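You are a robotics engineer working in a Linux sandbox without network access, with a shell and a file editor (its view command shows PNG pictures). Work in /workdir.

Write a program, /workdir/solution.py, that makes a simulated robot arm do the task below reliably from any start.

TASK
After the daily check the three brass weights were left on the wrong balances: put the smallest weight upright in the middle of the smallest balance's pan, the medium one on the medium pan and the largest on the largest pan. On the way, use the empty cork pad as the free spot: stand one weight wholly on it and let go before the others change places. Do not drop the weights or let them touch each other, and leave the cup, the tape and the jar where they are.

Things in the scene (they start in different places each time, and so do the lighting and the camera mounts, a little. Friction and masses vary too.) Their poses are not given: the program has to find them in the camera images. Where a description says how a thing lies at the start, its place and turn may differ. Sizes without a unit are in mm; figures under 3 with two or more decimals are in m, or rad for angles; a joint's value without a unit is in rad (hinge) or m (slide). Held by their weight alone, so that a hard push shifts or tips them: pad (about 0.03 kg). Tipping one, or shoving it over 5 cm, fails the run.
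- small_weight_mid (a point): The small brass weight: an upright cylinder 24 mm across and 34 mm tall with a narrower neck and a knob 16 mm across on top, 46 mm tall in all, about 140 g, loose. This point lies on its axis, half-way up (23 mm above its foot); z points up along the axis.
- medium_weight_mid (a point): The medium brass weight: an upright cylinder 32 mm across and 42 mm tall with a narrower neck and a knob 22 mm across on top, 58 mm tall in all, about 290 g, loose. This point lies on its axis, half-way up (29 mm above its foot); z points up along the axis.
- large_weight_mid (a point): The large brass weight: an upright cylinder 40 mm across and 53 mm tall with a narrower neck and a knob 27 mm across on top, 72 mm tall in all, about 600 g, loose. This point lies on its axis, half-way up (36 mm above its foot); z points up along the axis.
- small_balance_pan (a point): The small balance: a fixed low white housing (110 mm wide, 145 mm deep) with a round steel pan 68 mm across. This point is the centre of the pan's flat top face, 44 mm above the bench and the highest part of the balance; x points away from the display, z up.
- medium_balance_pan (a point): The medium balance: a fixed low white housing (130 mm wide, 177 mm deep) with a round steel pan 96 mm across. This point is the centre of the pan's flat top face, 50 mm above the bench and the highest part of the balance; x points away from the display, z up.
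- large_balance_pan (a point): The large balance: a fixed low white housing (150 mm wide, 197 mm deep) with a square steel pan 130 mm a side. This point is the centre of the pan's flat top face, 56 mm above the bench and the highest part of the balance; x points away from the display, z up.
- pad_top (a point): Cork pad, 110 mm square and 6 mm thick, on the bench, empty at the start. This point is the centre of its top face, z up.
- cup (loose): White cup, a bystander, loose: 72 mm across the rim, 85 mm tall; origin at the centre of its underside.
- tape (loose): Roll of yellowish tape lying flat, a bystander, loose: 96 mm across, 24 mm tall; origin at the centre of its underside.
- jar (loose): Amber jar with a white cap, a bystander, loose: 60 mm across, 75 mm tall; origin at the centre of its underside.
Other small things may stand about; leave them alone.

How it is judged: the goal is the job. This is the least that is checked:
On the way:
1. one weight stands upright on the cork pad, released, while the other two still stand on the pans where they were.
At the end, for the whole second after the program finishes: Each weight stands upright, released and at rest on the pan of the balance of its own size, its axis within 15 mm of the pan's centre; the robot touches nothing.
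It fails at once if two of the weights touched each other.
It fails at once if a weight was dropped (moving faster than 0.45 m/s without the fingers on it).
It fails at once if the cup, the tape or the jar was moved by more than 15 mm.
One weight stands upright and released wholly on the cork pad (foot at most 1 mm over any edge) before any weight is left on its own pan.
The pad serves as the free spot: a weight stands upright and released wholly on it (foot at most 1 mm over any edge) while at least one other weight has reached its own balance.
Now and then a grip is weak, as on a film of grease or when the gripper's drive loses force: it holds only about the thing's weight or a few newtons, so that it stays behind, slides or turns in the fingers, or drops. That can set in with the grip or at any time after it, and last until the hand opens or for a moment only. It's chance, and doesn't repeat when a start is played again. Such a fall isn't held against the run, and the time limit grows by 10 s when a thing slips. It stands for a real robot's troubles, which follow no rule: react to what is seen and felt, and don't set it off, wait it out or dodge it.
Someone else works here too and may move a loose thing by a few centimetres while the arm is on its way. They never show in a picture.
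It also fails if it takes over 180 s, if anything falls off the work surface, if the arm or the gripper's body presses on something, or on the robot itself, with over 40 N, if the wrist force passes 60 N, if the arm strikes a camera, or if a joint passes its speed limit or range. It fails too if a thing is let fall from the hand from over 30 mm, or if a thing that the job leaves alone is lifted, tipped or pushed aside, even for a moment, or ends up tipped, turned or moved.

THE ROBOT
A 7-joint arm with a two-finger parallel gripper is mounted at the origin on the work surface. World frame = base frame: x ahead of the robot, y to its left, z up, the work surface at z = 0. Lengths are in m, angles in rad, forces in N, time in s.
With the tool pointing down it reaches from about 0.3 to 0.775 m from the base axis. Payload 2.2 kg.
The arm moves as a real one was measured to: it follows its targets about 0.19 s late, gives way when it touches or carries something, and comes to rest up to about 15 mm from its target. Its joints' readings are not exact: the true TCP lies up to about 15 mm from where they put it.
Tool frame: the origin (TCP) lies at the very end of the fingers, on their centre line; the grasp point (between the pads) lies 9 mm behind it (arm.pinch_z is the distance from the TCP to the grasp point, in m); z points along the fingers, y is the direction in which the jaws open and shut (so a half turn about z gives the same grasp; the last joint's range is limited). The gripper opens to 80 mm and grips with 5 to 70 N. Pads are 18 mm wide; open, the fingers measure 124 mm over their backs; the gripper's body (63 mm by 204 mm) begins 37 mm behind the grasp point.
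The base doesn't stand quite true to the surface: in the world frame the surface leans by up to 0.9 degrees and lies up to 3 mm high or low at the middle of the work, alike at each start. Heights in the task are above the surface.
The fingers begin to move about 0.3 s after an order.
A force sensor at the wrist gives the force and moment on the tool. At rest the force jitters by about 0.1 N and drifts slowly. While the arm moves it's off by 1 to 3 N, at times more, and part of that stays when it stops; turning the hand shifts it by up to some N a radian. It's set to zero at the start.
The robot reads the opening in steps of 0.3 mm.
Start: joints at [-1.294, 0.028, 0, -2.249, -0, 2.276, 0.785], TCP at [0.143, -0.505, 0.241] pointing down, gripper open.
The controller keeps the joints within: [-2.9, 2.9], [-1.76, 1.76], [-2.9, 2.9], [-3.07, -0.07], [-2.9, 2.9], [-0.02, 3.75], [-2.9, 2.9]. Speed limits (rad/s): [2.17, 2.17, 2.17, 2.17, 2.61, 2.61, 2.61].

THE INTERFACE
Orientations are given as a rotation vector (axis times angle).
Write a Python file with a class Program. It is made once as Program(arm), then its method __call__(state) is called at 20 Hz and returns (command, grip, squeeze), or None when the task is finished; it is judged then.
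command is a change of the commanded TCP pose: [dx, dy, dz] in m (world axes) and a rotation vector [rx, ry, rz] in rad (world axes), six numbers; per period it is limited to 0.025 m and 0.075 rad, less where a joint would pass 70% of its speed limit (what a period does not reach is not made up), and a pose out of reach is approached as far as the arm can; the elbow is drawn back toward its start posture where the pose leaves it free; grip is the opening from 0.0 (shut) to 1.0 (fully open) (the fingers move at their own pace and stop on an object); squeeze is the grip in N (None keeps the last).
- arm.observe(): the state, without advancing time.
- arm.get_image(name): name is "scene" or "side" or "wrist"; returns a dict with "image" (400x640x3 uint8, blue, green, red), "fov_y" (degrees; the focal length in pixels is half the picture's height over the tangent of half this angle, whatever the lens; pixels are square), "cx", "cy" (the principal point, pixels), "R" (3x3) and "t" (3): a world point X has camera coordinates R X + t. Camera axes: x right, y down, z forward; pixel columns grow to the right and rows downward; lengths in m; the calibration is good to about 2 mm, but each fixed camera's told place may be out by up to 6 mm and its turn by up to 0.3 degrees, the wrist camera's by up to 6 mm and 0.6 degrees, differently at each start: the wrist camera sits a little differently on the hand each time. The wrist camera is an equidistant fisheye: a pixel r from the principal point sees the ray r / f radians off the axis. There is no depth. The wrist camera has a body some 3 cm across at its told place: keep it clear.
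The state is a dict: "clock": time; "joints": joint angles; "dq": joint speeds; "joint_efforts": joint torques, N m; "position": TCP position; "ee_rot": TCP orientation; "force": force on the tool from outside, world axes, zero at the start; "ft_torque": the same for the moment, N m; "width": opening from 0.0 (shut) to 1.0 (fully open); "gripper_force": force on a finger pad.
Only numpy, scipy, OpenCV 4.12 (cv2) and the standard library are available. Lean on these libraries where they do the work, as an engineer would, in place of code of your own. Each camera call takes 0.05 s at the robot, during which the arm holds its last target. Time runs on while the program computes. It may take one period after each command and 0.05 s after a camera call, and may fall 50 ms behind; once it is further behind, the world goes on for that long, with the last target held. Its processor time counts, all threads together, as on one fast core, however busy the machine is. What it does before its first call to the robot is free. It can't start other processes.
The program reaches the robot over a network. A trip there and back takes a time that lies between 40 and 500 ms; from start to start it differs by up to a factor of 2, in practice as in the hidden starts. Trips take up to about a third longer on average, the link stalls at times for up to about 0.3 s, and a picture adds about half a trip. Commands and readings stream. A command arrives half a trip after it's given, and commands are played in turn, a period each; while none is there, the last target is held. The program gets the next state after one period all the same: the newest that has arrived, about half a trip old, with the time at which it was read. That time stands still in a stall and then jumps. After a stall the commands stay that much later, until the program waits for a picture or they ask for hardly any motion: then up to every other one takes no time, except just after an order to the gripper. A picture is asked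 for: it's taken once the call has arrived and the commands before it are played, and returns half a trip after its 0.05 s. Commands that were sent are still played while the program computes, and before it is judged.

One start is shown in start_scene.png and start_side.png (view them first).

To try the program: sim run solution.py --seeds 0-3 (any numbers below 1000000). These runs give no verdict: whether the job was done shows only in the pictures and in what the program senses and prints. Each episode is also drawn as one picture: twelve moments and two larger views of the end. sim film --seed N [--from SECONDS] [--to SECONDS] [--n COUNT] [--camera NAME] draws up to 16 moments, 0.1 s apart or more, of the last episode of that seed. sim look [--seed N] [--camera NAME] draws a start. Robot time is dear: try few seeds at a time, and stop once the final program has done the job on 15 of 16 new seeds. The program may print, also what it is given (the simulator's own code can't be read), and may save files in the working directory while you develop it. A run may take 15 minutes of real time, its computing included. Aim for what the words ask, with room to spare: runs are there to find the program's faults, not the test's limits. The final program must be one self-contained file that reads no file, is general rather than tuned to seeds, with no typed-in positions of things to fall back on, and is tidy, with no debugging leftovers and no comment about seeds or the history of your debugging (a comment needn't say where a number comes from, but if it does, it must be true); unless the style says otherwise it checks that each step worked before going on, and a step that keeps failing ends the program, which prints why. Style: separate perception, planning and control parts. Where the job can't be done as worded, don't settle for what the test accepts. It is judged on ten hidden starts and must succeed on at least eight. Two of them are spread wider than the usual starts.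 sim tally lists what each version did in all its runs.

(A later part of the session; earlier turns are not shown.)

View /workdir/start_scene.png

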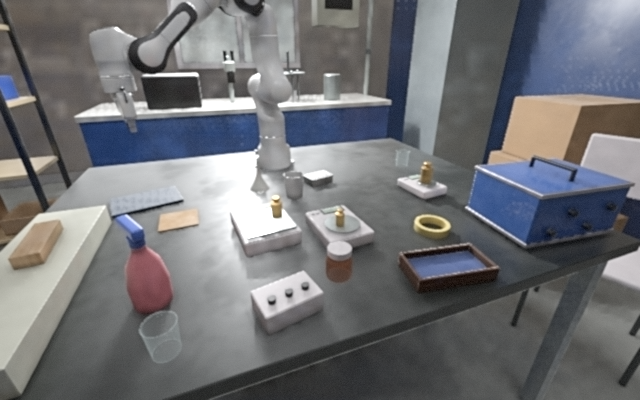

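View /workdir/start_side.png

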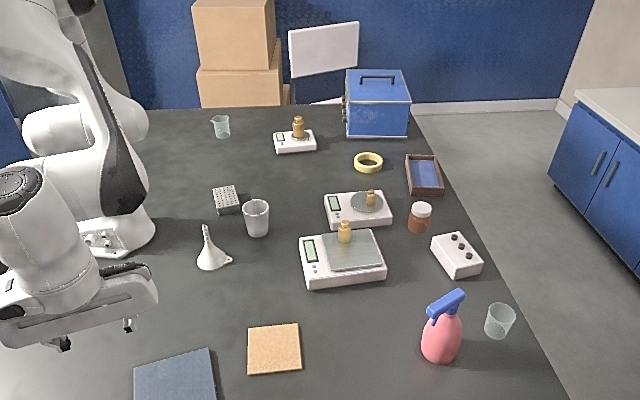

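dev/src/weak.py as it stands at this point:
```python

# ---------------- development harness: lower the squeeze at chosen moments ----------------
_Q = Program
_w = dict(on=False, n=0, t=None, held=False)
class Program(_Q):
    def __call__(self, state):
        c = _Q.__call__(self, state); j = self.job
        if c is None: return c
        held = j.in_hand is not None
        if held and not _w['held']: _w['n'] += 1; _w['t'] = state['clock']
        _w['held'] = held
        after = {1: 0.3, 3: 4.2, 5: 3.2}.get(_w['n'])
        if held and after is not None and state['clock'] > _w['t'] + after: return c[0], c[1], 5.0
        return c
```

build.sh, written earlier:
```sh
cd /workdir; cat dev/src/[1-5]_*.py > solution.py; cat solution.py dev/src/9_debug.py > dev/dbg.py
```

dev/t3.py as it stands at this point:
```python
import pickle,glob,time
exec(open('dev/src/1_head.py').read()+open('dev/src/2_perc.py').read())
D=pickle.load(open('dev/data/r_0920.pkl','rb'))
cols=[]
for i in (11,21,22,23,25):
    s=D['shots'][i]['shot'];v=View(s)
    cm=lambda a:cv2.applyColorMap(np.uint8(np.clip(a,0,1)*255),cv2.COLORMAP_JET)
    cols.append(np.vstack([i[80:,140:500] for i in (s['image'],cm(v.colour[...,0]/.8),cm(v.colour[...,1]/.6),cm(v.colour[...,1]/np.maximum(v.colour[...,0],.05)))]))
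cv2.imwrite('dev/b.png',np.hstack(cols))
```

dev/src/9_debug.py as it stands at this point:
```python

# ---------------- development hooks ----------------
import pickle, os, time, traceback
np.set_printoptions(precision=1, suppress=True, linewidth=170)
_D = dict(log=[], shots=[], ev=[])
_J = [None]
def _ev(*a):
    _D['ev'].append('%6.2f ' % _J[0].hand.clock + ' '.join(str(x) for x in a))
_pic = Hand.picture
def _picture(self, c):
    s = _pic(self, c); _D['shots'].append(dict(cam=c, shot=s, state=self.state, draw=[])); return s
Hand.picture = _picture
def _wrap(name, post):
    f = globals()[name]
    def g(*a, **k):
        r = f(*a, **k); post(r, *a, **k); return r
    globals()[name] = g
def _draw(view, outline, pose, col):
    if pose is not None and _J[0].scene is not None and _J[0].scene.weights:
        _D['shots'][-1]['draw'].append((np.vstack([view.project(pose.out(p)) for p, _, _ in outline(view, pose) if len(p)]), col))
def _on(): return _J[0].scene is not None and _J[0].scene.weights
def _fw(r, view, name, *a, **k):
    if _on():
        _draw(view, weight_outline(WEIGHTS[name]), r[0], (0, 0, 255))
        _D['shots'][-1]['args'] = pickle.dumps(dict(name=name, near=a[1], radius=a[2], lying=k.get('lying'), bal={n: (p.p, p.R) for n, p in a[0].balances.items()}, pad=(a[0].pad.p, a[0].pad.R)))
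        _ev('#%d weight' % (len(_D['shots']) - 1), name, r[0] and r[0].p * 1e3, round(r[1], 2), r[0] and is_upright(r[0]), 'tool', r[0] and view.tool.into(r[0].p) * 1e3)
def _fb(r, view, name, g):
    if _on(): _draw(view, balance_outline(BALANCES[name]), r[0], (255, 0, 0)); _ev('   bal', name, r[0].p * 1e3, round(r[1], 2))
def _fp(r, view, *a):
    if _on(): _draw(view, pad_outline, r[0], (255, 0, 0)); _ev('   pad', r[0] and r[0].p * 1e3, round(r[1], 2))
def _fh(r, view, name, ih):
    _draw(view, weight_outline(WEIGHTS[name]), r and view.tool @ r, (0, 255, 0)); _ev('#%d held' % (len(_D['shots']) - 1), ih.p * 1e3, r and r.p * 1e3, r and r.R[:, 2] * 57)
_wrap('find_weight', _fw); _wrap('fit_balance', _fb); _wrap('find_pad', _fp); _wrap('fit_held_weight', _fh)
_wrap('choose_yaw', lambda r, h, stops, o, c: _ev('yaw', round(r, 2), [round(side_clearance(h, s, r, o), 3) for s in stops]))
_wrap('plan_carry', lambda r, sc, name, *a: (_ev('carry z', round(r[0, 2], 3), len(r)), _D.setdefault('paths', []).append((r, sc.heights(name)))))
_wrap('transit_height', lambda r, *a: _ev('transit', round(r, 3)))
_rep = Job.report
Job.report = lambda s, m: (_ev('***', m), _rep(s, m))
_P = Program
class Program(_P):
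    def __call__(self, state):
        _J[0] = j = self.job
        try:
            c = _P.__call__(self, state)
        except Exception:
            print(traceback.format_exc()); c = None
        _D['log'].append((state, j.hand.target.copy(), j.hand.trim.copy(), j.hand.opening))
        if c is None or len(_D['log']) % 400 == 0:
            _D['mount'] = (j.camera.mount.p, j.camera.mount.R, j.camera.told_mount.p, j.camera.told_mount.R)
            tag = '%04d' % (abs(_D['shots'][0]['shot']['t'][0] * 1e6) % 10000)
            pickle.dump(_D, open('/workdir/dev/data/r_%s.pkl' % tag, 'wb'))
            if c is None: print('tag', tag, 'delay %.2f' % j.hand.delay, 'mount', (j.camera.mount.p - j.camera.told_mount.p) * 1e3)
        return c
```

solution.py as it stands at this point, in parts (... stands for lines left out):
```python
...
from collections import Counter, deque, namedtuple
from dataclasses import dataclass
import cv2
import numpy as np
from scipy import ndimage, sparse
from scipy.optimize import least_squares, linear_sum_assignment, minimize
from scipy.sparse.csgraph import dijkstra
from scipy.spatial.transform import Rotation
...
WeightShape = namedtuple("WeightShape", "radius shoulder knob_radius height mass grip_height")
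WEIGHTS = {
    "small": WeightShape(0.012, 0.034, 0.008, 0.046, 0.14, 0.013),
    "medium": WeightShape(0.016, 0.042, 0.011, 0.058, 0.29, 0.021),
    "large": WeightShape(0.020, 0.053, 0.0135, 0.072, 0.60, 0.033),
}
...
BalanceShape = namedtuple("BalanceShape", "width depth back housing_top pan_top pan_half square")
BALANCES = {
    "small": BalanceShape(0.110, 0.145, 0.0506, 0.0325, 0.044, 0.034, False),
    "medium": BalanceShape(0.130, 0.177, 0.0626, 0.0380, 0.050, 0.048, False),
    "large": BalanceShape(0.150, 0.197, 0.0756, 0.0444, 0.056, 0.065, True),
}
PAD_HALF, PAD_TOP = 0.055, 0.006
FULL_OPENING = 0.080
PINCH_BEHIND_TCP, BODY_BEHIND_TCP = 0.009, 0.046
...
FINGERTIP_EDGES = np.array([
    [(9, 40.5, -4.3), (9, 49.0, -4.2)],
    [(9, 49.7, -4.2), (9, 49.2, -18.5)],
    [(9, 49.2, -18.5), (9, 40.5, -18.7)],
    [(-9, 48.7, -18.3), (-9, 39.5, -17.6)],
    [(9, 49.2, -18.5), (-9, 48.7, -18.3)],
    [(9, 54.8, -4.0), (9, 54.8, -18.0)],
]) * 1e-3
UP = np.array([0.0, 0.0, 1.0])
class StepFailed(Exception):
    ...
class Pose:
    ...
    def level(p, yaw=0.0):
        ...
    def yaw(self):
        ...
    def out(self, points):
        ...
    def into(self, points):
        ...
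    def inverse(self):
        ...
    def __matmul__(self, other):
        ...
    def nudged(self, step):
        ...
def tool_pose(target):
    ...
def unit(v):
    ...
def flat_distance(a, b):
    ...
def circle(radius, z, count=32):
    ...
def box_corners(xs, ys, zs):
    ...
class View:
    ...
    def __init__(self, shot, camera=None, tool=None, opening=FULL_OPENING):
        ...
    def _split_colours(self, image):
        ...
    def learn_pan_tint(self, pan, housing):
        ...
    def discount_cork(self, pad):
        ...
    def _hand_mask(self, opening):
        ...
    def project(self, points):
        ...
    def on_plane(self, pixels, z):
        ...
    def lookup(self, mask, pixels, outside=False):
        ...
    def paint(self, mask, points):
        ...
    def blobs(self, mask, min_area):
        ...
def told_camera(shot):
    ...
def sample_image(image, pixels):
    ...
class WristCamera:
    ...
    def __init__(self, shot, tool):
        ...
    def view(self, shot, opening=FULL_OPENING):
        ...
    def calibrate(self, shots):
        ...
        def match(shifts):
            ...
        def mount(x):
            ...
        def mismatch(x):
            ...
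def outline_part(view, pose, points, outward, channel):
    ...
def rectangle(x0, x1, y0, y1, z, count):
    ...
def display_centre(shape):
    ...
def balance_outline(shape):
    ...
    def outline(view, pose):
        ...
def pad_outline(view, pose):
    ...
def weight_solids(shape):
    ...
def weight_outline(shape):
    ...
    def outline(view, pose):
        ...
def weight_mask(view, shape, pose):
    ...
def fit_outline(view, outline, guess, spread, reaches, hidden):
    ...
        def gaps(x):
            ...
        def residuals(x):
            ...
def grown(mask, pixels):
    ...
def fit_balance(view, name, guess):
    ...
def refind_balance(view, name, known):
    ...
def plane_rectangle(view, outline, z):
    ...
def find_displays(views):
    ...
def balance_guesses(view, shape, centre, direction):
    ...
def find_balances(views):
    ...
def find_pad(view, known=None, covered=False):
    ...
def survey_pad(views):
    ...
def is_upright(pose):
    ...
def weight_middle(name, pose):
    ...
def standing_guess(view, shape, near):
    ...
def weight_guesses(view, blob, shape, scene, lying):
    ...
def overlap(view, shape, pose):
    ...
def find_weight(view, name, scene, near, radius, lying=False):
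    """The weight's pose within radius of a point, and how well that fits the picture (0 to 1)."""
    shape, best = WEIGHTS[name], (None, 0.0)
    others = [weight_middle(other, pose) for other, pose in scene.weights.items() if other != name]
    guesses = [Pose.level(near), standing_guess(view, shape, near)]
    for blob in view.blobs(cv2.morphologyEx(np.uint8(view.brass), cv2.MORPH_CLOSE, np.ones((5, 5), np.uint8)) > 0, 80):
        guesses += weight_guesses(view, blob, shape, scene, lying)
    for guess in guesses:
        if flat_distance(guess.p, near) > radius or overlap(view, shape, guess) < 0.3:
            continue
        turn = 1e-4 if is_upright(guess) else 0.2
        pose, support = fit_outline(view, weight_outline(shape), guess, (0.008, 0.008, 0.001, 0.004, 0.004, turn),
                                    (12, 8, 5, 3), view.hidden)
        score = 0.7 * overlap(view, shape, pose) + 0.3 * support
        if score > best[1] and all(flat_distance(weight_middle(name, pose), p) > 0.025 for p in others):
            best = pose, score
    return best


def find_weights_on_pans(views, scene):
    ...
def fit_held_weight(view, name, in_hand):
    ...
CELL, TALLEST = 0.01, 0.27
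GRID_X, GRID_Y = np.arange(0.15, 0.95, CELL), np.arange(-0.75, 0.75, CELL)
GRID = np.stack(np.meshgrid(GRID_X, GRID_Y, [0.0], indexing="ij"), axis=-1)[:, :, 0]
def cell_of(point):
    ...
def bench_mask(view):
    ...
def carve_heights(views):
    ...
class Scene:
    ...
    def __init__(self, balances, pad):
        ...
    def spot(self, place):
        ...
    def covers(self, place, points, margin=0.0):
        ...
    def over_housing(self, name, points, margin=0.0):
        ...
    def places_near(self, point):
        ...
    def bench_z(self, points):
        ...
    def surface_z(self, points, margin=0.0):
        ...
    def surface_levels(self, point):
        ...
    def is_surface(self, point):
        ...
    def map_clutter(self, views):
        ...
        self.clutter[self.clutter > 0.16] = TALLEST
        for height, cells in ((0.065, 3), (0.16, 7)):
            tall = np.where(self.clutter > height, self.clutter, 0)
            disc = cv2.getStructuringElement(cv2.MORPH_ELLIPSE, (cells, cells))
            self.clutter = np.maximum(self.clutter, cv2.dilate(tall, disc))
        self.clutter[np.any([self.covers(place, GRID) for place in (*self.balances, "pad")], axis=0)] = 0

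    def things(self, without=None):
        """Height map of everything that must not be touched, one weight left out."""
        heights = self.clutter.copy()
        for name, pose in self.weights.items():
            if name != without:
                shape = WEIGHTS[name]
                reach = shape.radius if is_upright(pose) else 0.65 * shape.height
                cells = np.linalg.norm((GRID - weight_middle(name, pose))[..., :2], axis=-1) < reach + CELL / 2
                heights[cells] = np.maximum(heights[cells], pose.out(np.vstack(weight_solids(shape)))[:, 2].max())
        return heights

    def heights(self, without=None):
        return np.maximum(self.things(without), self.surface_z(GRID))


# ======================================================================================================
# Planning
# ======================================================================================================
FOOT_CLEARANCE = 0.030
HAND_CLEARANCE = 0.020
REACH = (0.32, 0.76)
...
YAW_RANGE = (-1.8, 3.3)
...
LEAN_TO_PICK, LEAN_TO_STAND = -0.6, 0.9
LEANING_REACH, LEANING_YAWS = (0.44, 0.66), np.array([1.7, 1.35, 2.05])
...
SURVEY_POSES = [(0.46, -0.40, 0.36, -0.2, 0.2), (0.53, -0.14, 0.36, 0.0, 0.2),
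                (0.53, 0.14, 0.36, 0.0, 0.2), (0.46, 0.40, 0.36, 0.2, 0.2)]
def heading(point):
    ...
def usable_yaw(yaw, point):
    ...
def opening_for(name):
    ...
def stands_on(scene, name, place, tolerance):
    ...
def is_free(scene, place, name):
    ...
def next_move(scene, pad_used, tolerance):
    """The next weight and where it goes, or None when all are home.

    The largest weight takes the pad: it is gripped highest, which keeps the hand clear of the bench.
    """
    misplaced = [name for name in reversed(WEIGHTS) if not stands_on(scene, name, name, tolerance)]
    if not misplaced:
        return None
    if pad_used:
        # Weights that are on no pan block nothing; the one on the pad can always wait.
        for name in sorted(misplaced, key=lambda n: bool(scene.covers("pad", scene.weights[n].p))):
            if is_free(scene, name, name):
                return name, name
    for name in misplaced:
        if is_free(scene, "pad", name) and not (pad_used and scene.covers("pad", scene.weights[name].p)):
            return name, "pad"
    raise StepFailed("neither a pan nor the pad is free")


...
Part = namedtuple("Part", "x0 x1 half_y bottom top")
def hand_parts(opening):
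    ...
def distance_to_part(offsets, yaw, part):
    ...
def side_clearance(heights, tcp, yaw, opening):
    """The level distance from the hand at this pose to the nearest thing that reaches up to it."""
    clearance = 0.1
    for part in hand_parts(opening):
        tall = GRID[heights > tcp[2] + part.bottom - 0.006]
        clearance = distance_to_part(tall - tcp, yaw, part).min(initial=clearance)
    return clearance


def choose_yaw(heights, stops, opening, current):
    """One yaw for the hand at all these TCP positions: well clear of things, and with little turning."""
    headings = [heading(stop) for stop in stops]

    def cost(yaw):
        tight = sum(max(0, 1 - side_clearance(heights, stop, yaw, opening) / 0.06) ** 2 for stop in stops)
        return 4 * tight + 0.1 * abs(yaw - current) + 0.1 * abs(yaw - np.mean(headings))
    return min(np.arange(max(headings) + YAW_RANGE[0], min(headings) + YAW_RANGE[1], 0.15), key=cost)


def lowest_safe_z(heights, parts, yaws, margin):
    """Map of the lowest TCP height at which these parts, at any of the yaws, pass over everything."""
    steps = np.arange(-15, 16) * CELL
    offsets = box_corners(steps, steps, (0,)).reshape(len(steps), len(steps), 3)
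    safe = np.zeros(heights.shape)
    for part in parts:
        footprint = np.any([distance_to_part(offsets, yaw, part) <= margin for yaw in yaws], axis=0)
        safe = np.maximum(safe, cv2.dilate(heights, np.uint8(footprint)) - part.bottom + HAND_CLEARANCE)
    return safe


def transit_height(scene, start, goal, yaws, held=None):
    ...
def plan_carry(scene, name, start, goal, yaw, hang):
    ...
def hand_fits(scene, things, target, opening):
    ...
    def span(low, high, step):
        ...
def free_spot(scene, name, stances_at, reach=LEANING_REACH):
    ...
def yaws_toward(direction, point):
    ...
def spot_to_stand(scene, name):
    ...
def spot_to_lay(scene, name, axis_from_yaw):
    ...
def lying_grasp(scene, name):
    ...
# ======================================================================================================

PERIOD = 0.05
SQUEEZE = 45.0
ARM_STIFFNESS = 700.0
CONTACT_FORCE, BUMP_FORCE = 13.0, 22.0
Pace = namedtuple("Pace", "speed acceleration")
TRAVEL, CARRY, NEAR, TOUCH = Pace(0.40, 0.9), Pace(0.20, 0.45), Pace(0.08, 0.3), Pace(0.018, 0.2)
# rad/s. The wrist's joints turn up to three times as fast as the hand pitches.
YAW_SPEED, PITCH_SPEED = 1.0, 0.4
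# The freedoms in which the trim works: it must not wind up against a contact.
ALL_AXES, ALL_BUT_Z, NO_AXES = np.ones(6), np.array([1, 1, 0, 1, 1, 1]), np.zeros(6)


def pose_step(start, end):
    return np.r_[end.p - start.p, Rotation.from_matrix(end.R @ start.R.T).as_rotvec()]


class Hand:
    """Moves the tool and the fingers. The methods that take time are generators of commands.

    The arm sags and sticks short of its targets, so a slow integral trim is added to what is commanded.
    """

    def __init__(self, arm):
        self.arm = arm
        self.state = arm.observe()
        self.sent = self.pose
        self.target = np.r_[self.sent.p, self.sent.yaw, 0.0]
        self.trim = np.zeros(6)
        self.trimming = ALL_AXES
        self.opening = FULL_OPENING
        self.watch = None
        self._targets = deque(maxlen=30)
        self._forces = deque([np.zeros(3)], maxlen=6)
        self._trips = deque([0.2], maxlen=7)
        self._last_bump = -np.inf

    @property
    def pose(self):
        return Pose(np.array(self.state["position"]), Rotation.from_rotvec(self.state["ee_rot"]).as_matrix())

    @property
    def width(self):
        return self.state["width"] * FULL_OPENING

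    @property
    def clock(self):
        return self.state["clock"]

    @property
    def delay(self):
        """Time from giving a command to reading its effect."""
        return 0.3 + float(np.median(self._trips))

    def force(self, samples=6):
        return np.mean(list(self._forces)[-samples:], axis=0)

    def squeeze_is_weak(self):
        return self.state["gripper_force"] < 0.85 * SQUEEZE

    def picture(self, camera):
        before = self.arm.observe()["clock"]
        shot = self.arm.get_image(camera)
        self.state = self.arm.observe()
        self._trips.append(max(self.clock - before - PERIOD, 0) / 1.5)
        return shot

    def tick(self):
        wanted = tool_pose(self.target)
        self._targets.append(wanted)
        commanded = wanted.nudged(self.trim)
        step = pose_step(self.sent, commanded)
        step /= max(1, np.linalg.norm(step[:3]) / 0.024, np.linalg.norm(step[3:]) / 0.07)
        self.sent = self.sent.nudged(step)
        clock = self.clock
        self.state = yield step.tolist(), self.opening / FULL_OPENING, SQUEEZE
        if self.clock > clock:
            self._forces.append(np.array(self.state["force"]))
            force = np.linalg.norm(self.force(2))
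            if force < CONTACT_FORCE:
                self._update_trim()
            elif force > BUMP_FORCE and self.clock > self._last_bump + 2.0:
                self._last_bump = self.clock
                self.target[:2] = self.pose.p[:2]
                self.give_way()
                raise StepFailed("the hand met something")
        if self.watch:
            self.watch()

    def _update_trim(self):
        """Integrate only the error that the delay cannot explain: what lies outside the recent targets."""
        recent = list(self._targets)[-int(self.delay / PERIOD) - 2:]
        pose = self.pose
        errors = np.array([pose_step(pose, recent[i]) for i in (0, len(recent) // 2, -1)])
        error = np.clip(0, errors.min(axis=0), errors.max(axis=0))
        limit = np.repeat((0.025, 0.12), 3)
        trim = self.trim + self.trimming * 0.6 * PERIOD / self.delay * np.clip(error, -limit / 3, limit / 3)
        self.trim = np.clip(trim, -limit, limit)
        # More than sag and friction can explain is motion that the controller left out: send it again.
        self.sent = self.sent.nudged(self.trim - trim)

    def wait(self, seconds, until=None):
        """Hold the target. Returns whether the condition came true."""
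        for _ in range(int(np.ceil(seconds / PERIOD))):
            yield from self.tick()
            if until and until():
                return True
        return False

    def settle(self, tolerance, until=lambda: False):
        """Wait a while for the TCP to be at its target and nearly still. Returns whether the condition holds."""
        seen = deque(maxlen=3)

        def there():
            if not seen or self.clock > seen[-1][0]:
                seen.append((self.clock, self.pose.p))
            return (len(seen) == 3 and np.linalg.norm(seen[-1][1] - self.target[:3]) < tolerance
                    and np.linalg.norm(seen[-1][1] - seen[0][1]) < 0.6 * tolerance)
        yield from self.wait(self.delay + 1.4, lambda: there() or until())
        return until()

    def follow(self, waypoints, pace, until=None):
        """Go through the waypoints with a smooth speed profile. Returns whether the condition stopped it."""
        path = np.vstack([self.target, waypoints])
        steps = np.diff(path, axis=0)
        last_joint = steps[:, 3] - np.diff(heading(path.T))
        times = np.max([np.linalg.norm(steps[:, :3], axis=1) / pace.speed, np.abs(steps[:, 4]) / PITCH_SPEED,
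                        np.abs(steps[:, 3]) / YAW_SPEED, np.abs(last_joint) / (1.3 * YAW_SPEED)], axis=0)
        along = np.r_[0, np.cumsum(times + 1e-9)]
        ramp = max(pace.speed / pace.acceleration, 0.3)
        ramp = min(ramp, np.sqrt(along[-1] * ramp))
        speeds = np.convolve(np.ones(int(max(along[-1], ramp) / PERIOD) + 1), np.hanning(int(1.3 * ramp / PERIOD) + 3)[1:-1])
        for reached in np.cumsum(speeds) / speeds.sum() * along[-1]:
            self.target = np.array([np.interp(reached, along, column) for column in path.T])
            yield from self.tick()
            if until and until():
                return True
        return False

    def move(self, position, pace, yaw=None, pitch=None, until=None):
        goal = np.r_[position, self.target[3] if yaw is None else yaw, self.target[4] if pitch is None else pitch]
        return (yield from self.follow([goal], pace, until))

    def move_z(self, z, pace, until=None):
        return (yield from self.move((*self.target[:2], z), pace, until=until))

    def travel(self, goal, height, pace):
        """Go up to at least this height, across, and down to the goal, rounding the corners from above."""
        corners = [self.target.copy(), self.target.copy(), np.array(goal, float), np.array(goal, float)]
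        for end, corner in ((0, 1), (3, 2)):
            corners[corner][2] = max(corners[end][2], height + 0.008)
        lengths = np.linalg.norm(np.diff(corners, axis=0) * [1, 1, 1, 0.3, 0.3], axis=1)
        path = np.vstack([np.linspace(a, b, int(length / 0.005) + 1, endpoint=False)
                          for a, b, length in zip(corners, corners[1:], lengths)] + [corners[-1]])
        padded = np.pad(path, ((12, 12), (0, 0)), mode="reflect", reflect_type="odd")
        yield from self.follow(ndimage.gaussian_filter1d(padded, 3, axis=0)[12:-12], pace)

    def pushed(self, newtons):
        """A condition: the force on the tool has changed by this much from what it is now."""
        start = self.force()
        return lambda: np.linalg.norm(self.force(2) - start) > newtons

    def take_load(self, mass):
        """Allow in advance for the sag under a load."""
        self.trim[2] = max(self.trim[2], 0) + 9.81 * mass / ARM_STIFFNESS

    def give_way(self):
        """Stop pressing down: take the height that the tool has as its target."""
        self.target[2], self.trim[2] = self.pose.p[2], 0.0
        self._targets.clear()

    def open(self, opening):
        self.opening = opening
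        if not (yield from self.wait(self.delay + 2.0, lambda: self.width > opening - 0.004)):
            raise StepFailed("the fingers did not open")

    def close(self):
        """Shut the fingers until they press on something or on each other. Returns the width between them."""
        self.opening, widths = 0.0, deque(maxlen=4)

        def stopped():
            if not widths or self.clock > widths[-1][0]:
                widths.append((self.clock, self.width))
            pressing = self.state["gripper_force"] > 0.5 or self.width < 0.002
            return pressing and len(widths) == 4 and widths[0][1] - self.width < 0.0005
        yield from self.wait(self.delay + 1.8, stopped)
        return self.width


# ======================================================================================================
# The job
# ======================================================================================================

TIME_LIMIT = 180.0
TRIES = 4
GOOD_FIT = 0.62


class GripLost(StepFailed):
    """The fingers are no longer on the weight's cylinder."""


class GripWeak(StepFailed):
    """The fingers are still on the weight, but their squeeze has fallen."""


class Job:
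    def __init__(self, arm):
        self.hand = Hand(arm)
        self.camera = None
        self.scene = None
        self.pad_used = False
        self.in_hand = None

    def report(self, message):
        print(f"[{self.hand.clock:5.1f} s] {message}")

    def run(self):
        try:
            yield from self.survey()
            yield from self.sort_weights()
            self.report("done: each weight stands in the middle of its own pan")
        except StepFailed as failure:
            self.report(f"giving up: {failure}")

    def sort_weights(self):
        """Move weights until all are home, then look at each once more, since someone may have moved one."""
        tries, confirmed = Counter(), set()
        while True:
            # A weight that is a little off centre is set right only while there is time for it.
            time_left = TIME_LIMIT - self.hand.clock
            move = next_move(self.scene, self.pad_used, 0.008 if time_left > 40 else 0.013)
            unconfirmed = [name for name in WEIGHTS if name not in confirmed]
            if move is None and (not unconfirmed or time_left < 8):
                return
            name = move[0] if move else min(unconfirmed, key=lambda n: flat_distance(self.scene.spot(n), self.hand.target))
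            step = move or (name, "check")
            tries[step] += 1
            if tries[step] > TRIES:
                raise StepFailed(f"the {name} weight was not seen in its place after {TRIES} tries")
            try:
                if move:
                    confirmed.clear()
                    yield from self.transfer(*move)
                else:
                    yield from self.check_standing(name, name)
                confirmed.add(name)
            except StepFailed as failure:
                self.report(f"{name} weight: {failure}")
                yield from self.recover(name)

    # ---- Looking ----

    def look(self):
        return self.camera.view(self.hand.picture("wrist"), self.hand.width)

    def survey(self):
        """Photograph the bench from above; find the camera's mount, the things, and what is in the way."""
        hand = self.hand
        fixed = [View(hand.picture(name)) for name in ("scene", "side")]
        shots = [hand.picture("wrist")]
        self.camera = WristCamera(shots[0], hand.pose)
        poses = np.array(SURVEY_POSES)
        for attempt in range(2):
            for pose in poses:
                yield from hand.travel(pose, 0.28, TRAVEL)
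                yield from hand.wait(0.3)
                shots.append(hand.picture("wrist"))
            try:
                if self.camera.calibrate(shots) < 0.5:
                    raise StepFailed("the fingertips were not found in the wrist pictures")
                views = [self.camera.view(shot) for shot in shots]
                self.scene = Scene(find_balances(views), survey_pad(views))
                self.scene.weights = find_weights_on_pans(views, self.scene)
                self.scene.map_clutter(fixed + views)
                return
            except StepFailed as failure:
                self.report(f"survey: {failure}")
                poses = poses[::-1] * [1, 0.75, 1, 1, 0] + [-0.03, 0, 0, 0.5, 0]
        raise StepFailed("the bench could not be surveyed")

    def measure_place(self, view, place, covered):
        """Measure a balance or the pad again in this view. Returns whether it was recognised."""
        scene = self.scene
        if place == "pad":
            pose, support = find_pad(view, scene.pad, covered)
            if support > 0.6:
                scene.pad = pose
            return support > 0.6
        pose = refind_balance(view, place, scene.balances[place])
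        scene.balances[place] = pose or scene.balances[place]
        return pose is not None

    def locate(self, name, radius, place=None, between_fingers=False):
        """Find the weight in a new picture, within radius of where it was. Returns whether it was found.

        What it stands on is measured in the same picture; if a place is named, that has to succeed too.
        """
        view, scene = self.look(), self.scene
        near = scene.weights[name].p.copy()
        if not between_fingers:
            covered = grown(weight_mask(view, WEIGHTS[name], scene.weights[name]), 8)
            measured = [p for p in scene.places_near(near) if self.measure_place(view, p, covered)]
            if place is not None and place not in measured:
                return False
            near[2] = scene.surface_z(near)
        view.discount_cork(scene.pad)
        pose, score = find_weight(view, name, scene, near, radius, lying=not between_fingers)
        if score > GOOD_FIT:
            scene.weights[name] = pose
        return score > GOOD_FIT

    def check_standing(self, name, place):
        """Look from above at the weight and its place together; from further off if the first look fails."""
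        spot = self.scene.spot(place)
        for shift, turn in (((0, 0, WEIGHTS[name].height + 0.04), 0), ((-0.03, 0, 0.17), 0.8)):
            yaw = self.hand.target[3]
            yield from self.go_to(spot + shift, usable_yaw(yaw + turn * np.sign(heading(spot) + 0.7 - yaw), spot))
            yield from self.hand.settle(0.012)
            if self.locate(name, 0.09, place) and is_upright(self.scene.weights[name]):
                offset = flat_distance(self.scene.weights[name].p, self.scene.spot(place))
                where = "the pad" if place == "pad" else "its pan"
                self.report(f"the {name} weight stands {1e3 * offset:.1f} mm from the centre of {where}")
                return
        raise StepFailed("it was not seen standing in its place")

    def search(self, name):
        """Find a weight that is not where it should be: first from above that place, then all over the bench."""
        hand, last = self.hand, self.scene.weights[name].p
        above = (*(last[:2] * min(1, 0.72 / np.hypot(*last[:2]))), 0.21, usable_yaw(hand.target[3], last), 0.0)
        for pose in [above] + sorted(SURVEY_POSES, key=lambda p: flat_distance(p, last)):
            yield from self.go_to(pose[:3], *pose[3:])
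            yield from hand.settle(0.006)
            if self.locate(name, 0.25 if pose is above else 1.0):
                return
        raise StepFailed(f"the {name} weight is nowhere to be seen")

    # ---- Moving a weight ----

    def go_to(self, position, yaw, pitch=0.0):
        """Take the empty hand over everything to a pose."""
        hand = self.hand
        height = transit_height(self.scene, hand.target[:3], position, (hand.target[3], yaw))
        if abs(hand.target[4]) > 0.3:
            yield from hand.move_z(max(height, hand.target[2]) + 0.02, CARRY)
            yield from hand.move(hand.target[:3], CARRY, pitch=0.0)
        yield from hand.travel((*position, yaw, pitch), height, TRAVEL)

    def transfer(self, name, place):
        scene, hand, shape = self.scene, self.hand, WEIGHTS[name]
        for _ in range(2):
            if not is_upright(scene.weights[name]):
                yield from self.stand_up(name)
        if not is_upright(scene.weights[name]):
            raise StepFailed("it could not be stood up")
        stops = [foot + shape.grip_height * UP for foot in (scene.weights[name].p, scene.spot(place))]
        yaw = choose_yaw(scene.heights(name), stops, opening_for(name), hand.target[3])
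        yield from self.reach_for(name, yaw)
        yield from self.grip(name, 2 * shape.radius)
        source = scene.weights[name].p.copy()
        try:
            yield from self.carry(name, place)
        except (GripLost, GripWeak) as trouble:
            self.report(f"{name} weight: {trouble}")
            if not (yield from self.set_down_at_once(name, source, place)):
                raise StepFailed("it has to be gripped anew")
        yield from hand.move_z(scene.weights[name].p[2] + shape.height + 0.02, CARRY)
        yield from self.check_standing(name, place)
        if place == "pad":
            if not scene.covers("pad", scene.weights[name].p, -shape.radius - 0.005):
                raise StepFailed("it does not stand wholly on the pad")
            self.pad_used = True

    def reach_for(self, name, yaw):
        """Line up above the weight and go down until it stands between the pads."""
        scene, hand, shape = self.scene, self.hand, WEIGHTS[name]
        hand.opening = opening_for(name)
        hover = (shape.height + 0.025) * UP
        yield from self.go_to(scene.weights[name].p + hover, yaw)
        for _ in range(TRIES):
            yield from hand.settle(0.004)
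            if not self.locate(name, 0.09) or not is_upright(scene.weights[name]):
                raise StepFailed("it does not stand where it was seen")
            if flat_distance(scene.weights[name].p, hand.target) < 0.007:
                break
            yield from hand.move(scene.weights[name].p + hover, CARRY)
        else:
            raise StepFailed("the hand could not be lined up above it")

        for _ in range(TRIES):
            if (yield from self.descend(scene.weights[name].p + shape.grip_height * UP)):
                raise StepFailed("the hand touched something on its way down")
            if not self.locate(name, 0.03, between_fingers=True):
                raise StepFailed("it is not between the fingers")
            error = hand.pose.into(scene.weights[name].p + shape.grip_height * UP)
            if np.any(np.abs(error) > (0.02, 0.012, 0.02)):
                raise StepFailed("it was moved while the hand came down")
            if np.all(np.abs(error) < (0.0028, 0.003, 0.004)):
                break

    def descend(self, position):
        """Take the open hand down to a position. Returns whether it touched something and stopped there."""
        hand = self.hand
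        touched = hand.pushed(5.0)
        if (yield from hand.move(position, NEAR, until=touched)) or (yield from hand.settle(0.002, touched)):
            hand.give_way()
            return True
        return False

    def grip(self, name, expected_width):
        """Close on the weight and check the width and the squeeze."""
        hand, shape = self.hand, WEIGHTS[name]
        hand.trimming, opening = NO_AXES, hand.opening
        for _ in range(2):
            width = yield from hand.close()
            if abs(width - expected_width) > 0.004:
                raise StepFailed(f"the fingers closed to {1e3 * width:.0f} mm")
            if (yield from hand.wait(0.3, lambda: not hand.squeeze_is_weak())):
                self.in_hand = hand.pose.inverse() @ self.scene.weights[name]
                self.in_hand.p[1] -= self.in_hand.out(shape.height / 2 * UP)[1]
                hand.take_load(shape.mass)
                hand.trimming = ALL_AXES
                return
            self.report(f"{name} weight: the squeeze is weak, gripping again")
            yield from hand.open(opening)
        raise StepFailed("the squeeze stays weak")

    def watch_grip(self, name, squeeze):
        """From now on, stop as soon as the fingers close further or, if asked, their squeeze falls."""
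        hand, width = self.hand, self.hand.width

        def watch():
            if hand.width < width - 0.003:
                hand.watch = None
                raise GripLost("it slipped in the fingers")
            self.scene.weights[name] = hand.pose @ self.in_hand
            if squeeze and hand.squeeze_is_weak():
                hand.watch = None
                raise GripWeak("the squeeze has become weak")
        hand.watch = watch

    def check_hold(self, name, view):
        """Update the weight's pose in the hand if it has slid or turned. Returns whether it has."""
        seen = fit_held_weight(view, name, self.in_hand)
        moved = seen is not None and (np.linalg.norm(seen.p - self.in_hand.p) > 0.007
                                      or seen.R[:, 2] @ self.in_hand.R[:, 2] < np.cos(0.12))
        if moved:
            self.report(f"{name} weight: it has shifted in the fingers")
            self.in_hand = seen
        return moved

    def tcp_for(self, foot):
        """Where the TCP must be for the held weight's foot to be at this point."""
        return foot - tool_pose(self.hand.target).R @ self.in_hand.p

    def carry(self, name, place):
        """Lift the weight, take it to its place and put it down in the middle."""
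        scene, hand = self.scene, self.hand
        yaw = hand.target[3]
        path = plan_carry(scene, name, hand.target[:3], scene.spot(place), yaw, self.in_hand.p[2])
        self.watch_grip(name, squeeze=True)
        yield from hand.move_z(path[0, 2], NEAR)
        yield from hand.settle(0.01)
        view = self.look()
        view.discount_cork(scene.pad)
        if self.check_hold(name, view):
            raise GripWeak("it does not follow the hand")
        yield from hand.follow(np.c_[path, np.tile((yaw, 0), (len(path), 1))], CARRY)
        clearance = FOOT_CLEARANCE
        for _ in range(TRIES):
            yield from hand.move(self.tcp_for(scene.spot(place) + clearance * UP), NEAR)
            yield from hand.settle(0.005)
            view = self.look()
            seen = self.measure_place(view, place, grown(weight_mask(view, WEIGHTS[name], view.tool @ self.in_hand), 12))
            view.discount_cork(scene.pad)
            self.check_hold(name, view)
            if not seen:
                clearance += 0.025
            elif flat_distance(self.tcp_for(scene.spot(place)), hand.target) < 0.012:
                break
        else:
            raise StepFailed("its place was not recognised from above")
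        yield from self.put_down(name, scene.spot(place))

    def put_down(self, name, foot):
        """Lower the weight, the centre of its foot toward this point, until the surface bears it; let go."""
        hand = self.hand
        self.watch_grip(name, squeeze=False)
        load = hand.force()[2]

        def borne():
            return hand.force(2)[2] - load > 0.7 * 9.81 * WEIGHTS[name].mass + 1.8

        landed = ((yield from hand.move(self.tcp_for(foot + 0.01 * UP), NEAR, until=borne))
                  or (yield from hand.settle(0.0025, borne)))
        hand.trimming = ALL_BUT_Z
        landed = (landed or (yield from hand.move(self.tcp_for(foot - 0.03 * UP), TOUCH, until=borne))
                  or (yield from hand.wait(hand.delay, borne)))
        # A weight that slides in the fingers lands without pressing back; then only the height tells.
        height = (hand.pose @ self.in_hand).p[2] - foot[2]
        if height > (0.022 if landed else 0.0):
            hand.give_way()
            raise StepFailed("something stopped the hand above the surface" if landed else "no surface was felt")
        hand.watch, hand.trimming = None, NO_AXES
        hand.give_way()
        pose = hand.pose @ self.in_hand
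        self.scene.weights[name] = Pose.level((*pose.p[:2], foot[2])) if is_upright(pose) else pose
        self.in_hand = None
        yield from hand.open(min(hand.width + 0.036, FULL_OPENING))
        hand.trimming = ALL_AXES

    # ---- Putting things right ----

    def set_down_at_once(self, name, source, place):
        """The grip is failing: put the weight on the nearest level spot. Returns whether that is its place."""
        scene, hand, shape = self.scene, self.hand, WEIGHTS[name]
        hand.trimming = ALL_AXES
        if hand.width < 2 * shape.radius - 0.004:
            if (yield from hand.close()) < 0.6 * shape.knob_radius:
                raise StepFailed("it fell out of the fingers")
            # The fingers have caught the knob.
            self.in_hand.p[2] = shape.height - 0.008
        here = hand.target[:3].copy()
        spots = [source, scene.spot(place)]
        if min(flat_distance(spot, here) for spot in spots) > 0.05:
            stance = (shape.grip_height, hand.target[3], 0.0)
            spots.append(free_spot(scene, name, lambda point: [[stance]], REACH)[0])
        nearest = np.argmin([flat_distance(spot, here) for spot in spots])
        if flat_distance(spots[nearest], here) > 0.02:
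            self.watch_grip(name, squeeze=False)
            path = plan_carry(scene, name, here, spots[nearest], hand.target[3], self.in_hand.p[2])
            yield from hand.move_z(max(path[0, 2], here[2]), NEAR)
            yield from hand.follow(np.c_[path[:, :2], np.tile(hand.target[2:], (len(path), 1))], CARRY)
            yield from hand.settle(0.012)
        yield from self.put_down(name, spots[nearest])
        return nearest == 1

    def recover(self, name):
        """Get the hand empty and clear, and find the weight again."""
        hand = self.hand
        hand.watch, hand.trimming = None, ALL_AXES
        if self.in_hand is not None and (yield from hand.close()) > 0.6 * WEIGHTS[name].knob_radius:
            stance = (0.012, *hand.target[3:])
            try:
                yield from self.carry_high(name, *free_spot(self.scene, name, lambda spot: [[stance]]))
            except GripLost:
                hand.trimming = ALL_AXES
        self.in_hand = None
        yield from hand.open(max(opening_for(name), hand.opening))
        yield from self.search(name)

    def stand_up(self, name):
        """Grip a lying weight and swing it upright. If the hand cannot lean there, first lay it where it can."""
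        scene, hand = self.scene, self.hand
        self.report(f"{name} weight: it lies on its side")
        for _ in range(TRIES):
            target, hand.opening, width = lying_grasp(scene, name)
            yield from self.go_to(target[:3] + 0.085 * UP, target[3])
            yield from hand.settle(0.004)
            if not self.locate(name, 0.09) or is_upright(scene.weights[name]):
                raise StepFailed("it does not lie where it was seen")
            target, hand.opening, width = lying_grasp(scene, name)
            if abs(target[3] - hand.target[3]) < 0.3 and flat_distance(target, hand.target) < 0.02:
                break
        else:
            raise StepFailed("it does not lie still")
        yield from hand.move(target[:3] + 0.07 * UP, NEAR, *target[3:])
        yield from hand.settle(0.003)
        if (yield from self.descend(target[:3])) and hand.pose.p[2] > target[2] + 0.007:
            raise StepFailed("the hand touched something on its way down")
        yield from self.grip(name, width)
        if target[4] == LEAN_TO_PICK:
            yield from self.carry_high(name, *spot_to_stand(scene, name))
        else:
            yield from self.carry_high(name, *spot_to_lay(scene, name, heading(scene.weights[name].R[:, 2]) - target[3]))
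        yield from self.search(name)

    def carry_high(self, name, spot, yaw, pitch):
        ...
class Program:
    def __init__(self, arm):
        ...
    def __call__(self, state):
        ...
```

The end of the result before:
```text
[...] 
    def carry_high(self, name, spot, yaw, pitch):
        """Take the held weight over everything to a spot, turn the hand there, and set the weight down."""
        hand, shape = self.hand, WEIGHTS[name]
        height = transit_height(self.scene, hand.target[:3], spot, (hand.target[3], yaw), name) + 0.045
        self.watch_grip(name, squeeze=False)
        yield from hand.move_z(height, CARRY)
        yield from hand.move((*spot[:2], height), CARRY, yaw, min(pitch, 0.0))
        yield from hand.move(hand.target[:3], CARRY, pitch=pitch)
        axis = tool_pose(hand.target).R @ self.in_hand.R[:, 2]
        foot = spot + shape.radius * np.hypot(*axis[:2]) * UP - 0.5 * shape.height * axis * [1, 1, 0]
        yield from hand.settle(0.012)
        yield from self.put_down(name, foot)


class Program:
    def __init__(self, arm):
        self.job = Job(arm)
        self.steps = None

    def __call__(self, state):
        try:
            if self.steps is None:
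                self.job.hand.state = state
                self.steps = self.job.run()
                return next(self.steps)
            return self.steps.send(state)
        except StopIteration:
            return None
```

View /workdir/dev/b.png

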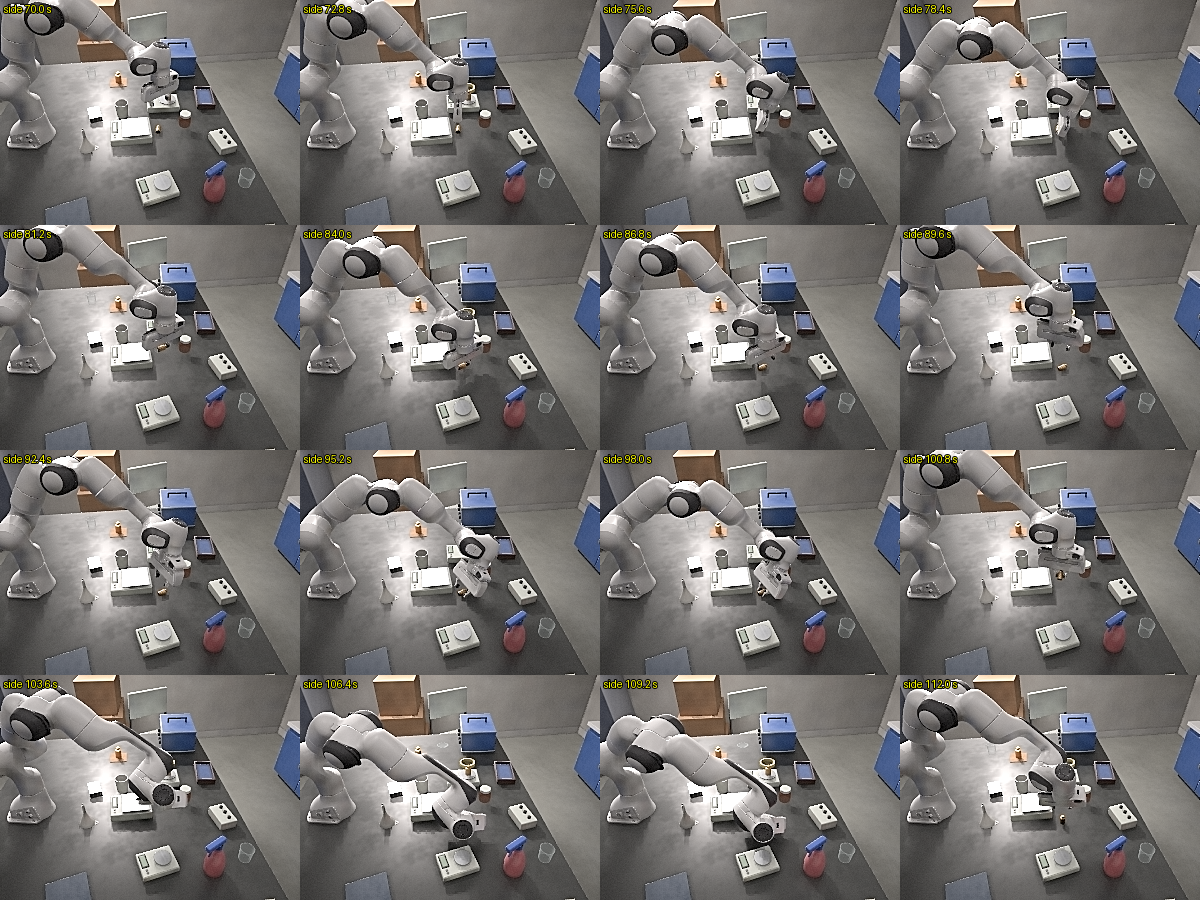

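```bash
cd /workdir; python3 - <<'E'
s=open('dev/src/5_job.py').read()
a=s.index("    def put_down");b=s.index("    # ---- Putting things right")
s=s[:a]+'''    def put_down(self, name, foot):
        """Set the weight down with the centre of its foot at this point, and let go."""
        hand = self.hand
        try:
            yield from self.lower(name, foot)
        except GripLost:
            yield from self.catch_knob(name)
            yield from self.lower(name, foot)
        hand.watch, hand.trimming = None, NO_AXES
        pose = hand.pose @ self.in_hand
        self.scene.weights[name] = Pose.level((*pose.p[:2], foot[2])) if is_upright(pose) else pose
        self.in_hand = None
        yield from hand.open(opening_for(name) if is_upright(pose) else min(hand.width + 0.036, FULL_OPENING))
        hand.trimming = ALL_AXES

    def lower(self, name, foot):
        """Go down until the surface bears the weight."""
        hand = self.hand
        self.watch_grip(name, squeeze=False)
        load = hand.force()[2]

        def height():
            return (hand.pose @ self.in_hand).p[2] - foot[2]

        def borne():
            # Well above the surface a rise in force is more likely the sensor's error, so more is asked for.
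            return hand.force(2)[2] - load > 0.7 * 9.81 * WEIGHTS[name].mass + (1.8 if height() < 0.007 else 6.0)

        above = self.tcp_for(foot + 0.01 * UP)
        above[2] = min(above[2], hand.target[2])
        hand.trimming = ALL_AXES
        landed = (yield from hand.move(above, NEAR, until=borne)) or (yield from hand.settle(0.0025, borne))
        hand.trimming = ALL_BUT_Z
        landed = (landed or (yield from hand.move(self.tcp_for(foot - 0.03 * UP), TOUCH, until=borne))
                  or (yield from hand.wait(hand.delay, borne)))
        hand.give_way()
        # A weight that slides in the fingers lands without pressing back; then only the height tells.
        if height() > (0.022 if landed else 0.0):
            raise StepFailed("something stopped the hand above the surface" if landed else "no surface was felt")

'''+s[b:]
s=s.replace('''            if (yield from hand.close()) < 0.6 * shape.knob_radius:
                raise StepFailed("it fell out of the fingers")
            # The fingers have caught the knob.
            self.in_hand.p[2] = shape.height - 0.008
''','''            yield from self.catch_knob(name)
''')
s=s.replace('''    def set_down_at_once(''','''    def catch_knob(self, name):
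        """The cylinder has slid out of the fingers: see whether they have closed on the knob."""
        shape = WEIGHTS[name]
        if (yield from self.hand.close()) < 0.6 * shape.knob_radius:
            raise StepFailed("it fell out of the fingers")
        self.in_hand.p = -(shape.height - 0.008) * self.in_hand.R[:, 2]

    def set_down_at_once(''')
s=s.replace('''            except GripLost:
                hand.trimming = ALL_AXES
''','''            except StepFailed:
                hand.watch, hand.trimming = None, ALL_AXES
                if (yield from hand.close()) > 0.6 * WEIGHTS[name].knob_radius:
                    raise
''')
s=s.replace('''        yield from hand.move_z(path[0, 2], NEAR)
        yield from hand.settle(0.01)
''','''        yield from hand.move_z(hand.target[2] + 0.012, LIFT_OFF)
        yield from hand.move_z(path[0, 2], NEAR)
        yield from hand.settle(0.01)
''')
s=s.replace("0.008 if time_left > 40","0.009 if time_left > 40")
s=s.replace('''            if move is None and (not unconfirmed or time_left < 8):
                return
            name = move[0] if move else min(unconfirmed, key=lambda n: flat_distance(self.scene.spot(n), self.hand.target))
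''','''            if move is None and not unconfirmed:
                return
            if move is None and time_left < 8:
                self.report("no time is left for a last look at: " + ", ".join(unconfirmed))
                return
            unconfirmed.sort(key=lambda n: flat_distance(self.scene.spot(n), self.hand.target))
            name = move[0] if move else unconfirmed[0]
''')
s=s.replace("GOOD_FIT = 0.62","GOOD_FIT = 0.65")
s=s.replace("for attempt in range(2):","for _ in range(2):")
s=s.replace("choose_yaw(scene.heights(name), stops,","choose_yaw(scene, name, stops,").replace("choose_yaw(scene, name, stops, opening_for(name), hand","choose_yaw(scene, name, stops, hand")
s=s.replace('''            seen = self.measure_place(view, place, grown(weight_mask(view, WEIGHTS[name], view.tool @ self.in_hand), 12))
''','''            covered = grown(weight_mask(view, WEIGHTS[name], view.tool @ self.in_hand), 12)
            seen = self.measure_place(view, place, covered)
''')
s=s.replace('''            yield from self.carry_high(name, *spot_to_lay(scene, name, heading(scene.weights[name].R[:, 2]) - target[3]))
''','''            axis_from_yaw = heading(scene.weights[name].R[:, 2]) - target[3]
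            yield from self.carry_high(name, *spot_to_lay(scene, name, axis_from_yaw))
''')
s=s.replace('''            if np.all(np.abs(error) < (0.0028, 0.003, 0.004)):
                break
''','''            if np.all(np.abs(error) < (0.0028, 0.003, 0.004)):
                return
        if np.any(np.abs(error) > 0.006):
            raise StepFailed("the fingers could not be centred on it")
''')
s=s.replace('''    def transfer(self, name, place):
''','''    def transfer(self, name, place):
        """Take a weight from wherever it is to a pan or the pad, and check that it stands there."""
''').replace('''class Job:
''','''class Job:
    """The steps of the job, each checked before the next; like the hand's methods they generate commands."""

''')
open('dev/src/5_job.py','w').write(s)

s=open('dev/src/4_ctrl.py').read()
s=s.replace("TRAVEL, CARRY, NEAR, TOUCH = Pace(0.40, 0.9), Pace(0.20, 0.45), Pace(0.08, 0.3), Pace(0.018, 0.2)","TRAVEL, CARRY, NEAR = Pace(0.40, 0.9), Pace(0.20, 0.45), Pace(0.08, 0.3)\nLIFT_OFF, TOUCH = Pace(0.03, 0.2), Pace(0.018, 0.2)")
s=s.replace('''        speeds = np.convolve(np.ones(int(max(along[-1], ramp) / PERIOD) + 1), np.hanning(int(1.3 * ramp / PERIOD) + 3)[1:-1])
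''','''        cruise = np.ones(int(max(along[-1], ramp) / PERIOD) + 1)
        speeds = np.convolve(cruise, np.hanning(int(1.3 * ramp / PERIOD) + 3)[1:-1])
''')
s=s.replace("    def tick(self):\n",'    def tick(self):\n        """Send one command and take in the next state. A hard bump, or the watch, ends the step."""\n')
open('dev/src/4_ctrl.py','w').write(s)

s=open('dev/src/3_plan.py').read()
a=s.index("def choose_yaw");b=s.index("def lowest_safe_z")
s=s[:a]+'''def choose_yaw(scene, name, stops, current):
    """One yaw for the hand at all these TCP positions: well clear of things, and with little turning."""
    headings = [heading(stop) for stop in stops]
    # The carved heights err on the high side, so the things that are known for sure count a second time.
    maps = scene.heights(name), scene.heights(name, clutter=False)

    def cost(yaw):
        tight = sum(max(0, 1 - side_clearance(heights, stop, yaw, opening_for(name)) / 0.06) ** 2
                    for stop in stops for heights in maps)
        return 4 * tight + 0.1 * abs(yaw - current) + 0.1 * abs(yaw - np.mean(headings))
    return min(np.arange(max(headings) + YAW_RANGE[0], min(headings) + YAW_RANGE[1], 0.15), key=cost)


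'''+s[b:]
s=s.replace('''    clearance = 0.1
    for part in hand_parts(opening):
        tall = GRID[heights > tcp[2] + part.bottom - 0.006]
''','''    clearance, close = 0.1, np.hypot(GRID[..., 0] - tcp[0], GRID[..., 1] - tcp[1]) < 0.2
    for part in hand_parts(opening):
        tall = GRID[close & (heights > tcp[2] + part.bottom - 0.006)]
''')
s=s.replace("# Weights that are on no pan block nothing; the one on the pad can always wait.","# The weight on the pad goes last.")
open('dev/src/3_plan.py','w').write(s)

s=open('dev/src/2_perc.py').read()
s=s.replace("def things(self, without=None):","def things(self, without=None, clutter=True):").replace("heights = self.clutter.copy()","heights = self.clutter * clutter")
s=s.replace('''    def heights(self, without=None):
        return np.maximum(self.things(without),''','''    def heights(self, without=None, clutter=True):
        return np.maximum(self.things(without, clutter),''')
s=s.replace("p) > 0.025 for p in others","p) > 0.035 for p in others")
s=s.replace('''    for blob in view.blobs(cv2.morphologyEx(np.uint8(view.brass), cv2.MORPH_CLOSE, np.ones((5, 5), np.uint8)) > 0, 80):
''','''    closed = cv2.morphologyEx(np.uint8(view.brass), cv2.MORPH_CLOSE, np.ones((5, 5), np.uint8))
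    for blob in view.blobs(closed > 0, 80):
''')
open('dev/src/2_perc.py','w').write(s)
s=open('dev/src/9_debug.py').read()
s=s.replace("lambda r, h, stops, o, c: _ev('yaw', round(r, 2), [round(side_clearance(h, s, r, o), 3) for s in stops])","lambda r, sc, n, stops, c: _ev('yaw', round(r, 2), [round(side_clearance(sc.heights(n), s, r, opening_for(n)), 3) for s in stops])")
open('dev/src/9_debug.py','w').write(s)
E
sh dev/build.sh; awk 'length>120{print FILENAME":"FNR": "length}' solution.py; wc -l solution.py; cat dev/dbg.py dev/src/weak.py > dev/weak.py; sim run dev/weak.py --seeds 7; sim run dev/dbg.py --seeds 8-11
```

```text
1609 solution.py
seed 7: ran (130.17 s, 5.17 s of it while the program computed)
  peaks (forces smoothed over 0.04 s; joint_speed as a share of its limit): {'wrist_N': 7.23, 'joint_speed': 0.56}
  printed:
    [ 16.7 s] large weight: the squeeze has become weak
    [ 21.6 s] large weight: it has to be gripped anew
    [ 41.9 s] the large weight stands 3.4 mm from the centre of the pad
    [ 56.3 s] small weight: the squeeze has become weak
    [ 62.1 s] the small weight stands 4.7 mm from the centre of its pan
    [ 84.7 s] the medium weight stands 2.2 mm from the centre of its pan
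    [ 97.6 s] large weight: the squeeze has become weak
    [102.9 s] large weight: it has to be gripped anew
    [124.2 s] the large weight stands 3.5 mm from the centre of its pan
    [126.7 s] the medium weight stands 2.7 mm from the centre of its pan
    [128.6 s] the small weight stands 5.0 mm from the centre of its pan
    [128.6 s] done: each weight stands in the middle of its own pan
    tag 9044 delay 0.44 mount [ 1.   2.6 -0.4]
seed 7 drawn, picture: /workdir/pics/film_18_7.png
1 run
seed 8: ran (98.49 s, 5.97 s of it while the program computed)
  peaks (forces smoothed over 0.04 s; joint_speed as a share of its limit): {'wrist_N': 6.21, 'joint_speed': 0.51}; upsets: ['pad was moved 16 mm at 22.0 s']
  printed:
    [ 32.5 s] the large weight stands 1.6 mm from the centre of the pad
    [ 51.9 s] the small weight stands 3.1 mm from the centre of its pan
    [ 72.4 s] the medium weight stands 2.9 mm from the centre of its pan
    [ 93.1 s] the large weight stands 3.2 mm from the centre of its pan
    [ 95.0 s] the small weight stands 3.3 mm from the centre of its pan
    [ 97.0 s] the medium weight stands 3.2 mm from the centre of its pan
    [ 97.0 s] done: each weight stands in the middle of its own pan
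    tag 2863 delay 0.39 mount [ 2.7  2.2 -0.8]
seed 9: ran (99.36 s, 5.54 s of it while the program computed)
  peaks (forces smoothed over 0.04 s; joint_speed as a share of its limit): {'wrist_N': 7.52, 'joint_speed': 0.41}; upsets: ['pad was moved 22 mm at 24.7 s']
  printed:
    [ 35.7 s] the large weight stands 2.6 mm from the centre of the pad
    [ 51.9 s] the small weight stands 3.2 mm from the centre of its pan
    [ 74.5 s] the medium weight stands 4.0 mm from the centre of its pan
    [ 93.2 s] the large weight stands 1.0 mm from the centre of its pan
    [ 96.1 s] the medium weight stands 4.1 mm from the centre of its pan
    [ 97.8 s] the small weight stands 3.6 mm from the centre of its pan
    [ 97.8 s] done: each weight stands in the middle of its own pan
    tag 4700 delay 0.40 mount [ 1.4 -1.3 -0.4]
seed 10: ran (103.32 s, 3.86 s of it while the program computed)
  peaks (forces smoothed over 0.04 s; joint_speed as a share of its limit): {'wrist_N': 7.88, 'joint_speed': 0.44}
  printed:
    [ 32.9 s] the large weight stands 3.8 mm from the centre of the pad
    [ 48.6 s] the small weight stands 2.4 mm from the centre of its pan
    [ 69.2 s] the medium weight stands 0.9 mm from the centre of its pan
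    [ 75.5 s] large weight: the squeeze has become weak
    [ 78.6 s] large weight: it has to be gripped anew
    [ 97.7 s] the large weight stands 4.2 mm from the centre of its pan
    [ 99.8 s] the small weight stands 7.2 mm from the centre of its pan
    [101.7 s] the medium weight stands 1.4 mm from the centre of its pan
    [101.7 s] done: each weight stands in the middle of its own pan
    tag 2410 delay 0.42 mount [ 4.9  5.1 -4.4]
seed 11: ran (100.75 s, 5.0 s of it while the program computed)
  peaks (forces smoothed over 0.04 s; joint_speed as a share of its limit): {'wrist_N': 7.47, 'joint_speed': 0.45}
  printed:
    [ 29.8 s] the large weight stands 3.3 mm from the centre of the pad
    [ 39.6 s] small weight: the squeeze has become weak
    [ 42.6 s] small weight: it has to be gripped anew
    [ 60.5 s] the small weight stands 1.3 mm from the centre of its pan
    [ 76.4 s] the medium weight stands 2.9 mm from the centre of its pan
    [ 95.1 s] the large weight stands 3.8 mm from the centre of its pan
    [ 97.1 s] the medium weight stands 3.4 mm from the centre of its pan
    [ 99.3 s] the small weight stands 1.5 mm from the centre of its pan
    [ 99.3 s] done: each weight stands in the middle of its own pan
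    tag 0393 delay 0.39 mount [ 6.1 -0.5 -3.6]
seed 8 drawn, picture: /workdir/pics/film_22_8.png
seed 9 drawn, picture: /workdir/pics/film_22_9.png
seed 10 drawn, picture: /workdir/pics/film_22_10.png
seed 11 drawn, picture: /workdir/pics/film_22_11.png
4 run
```

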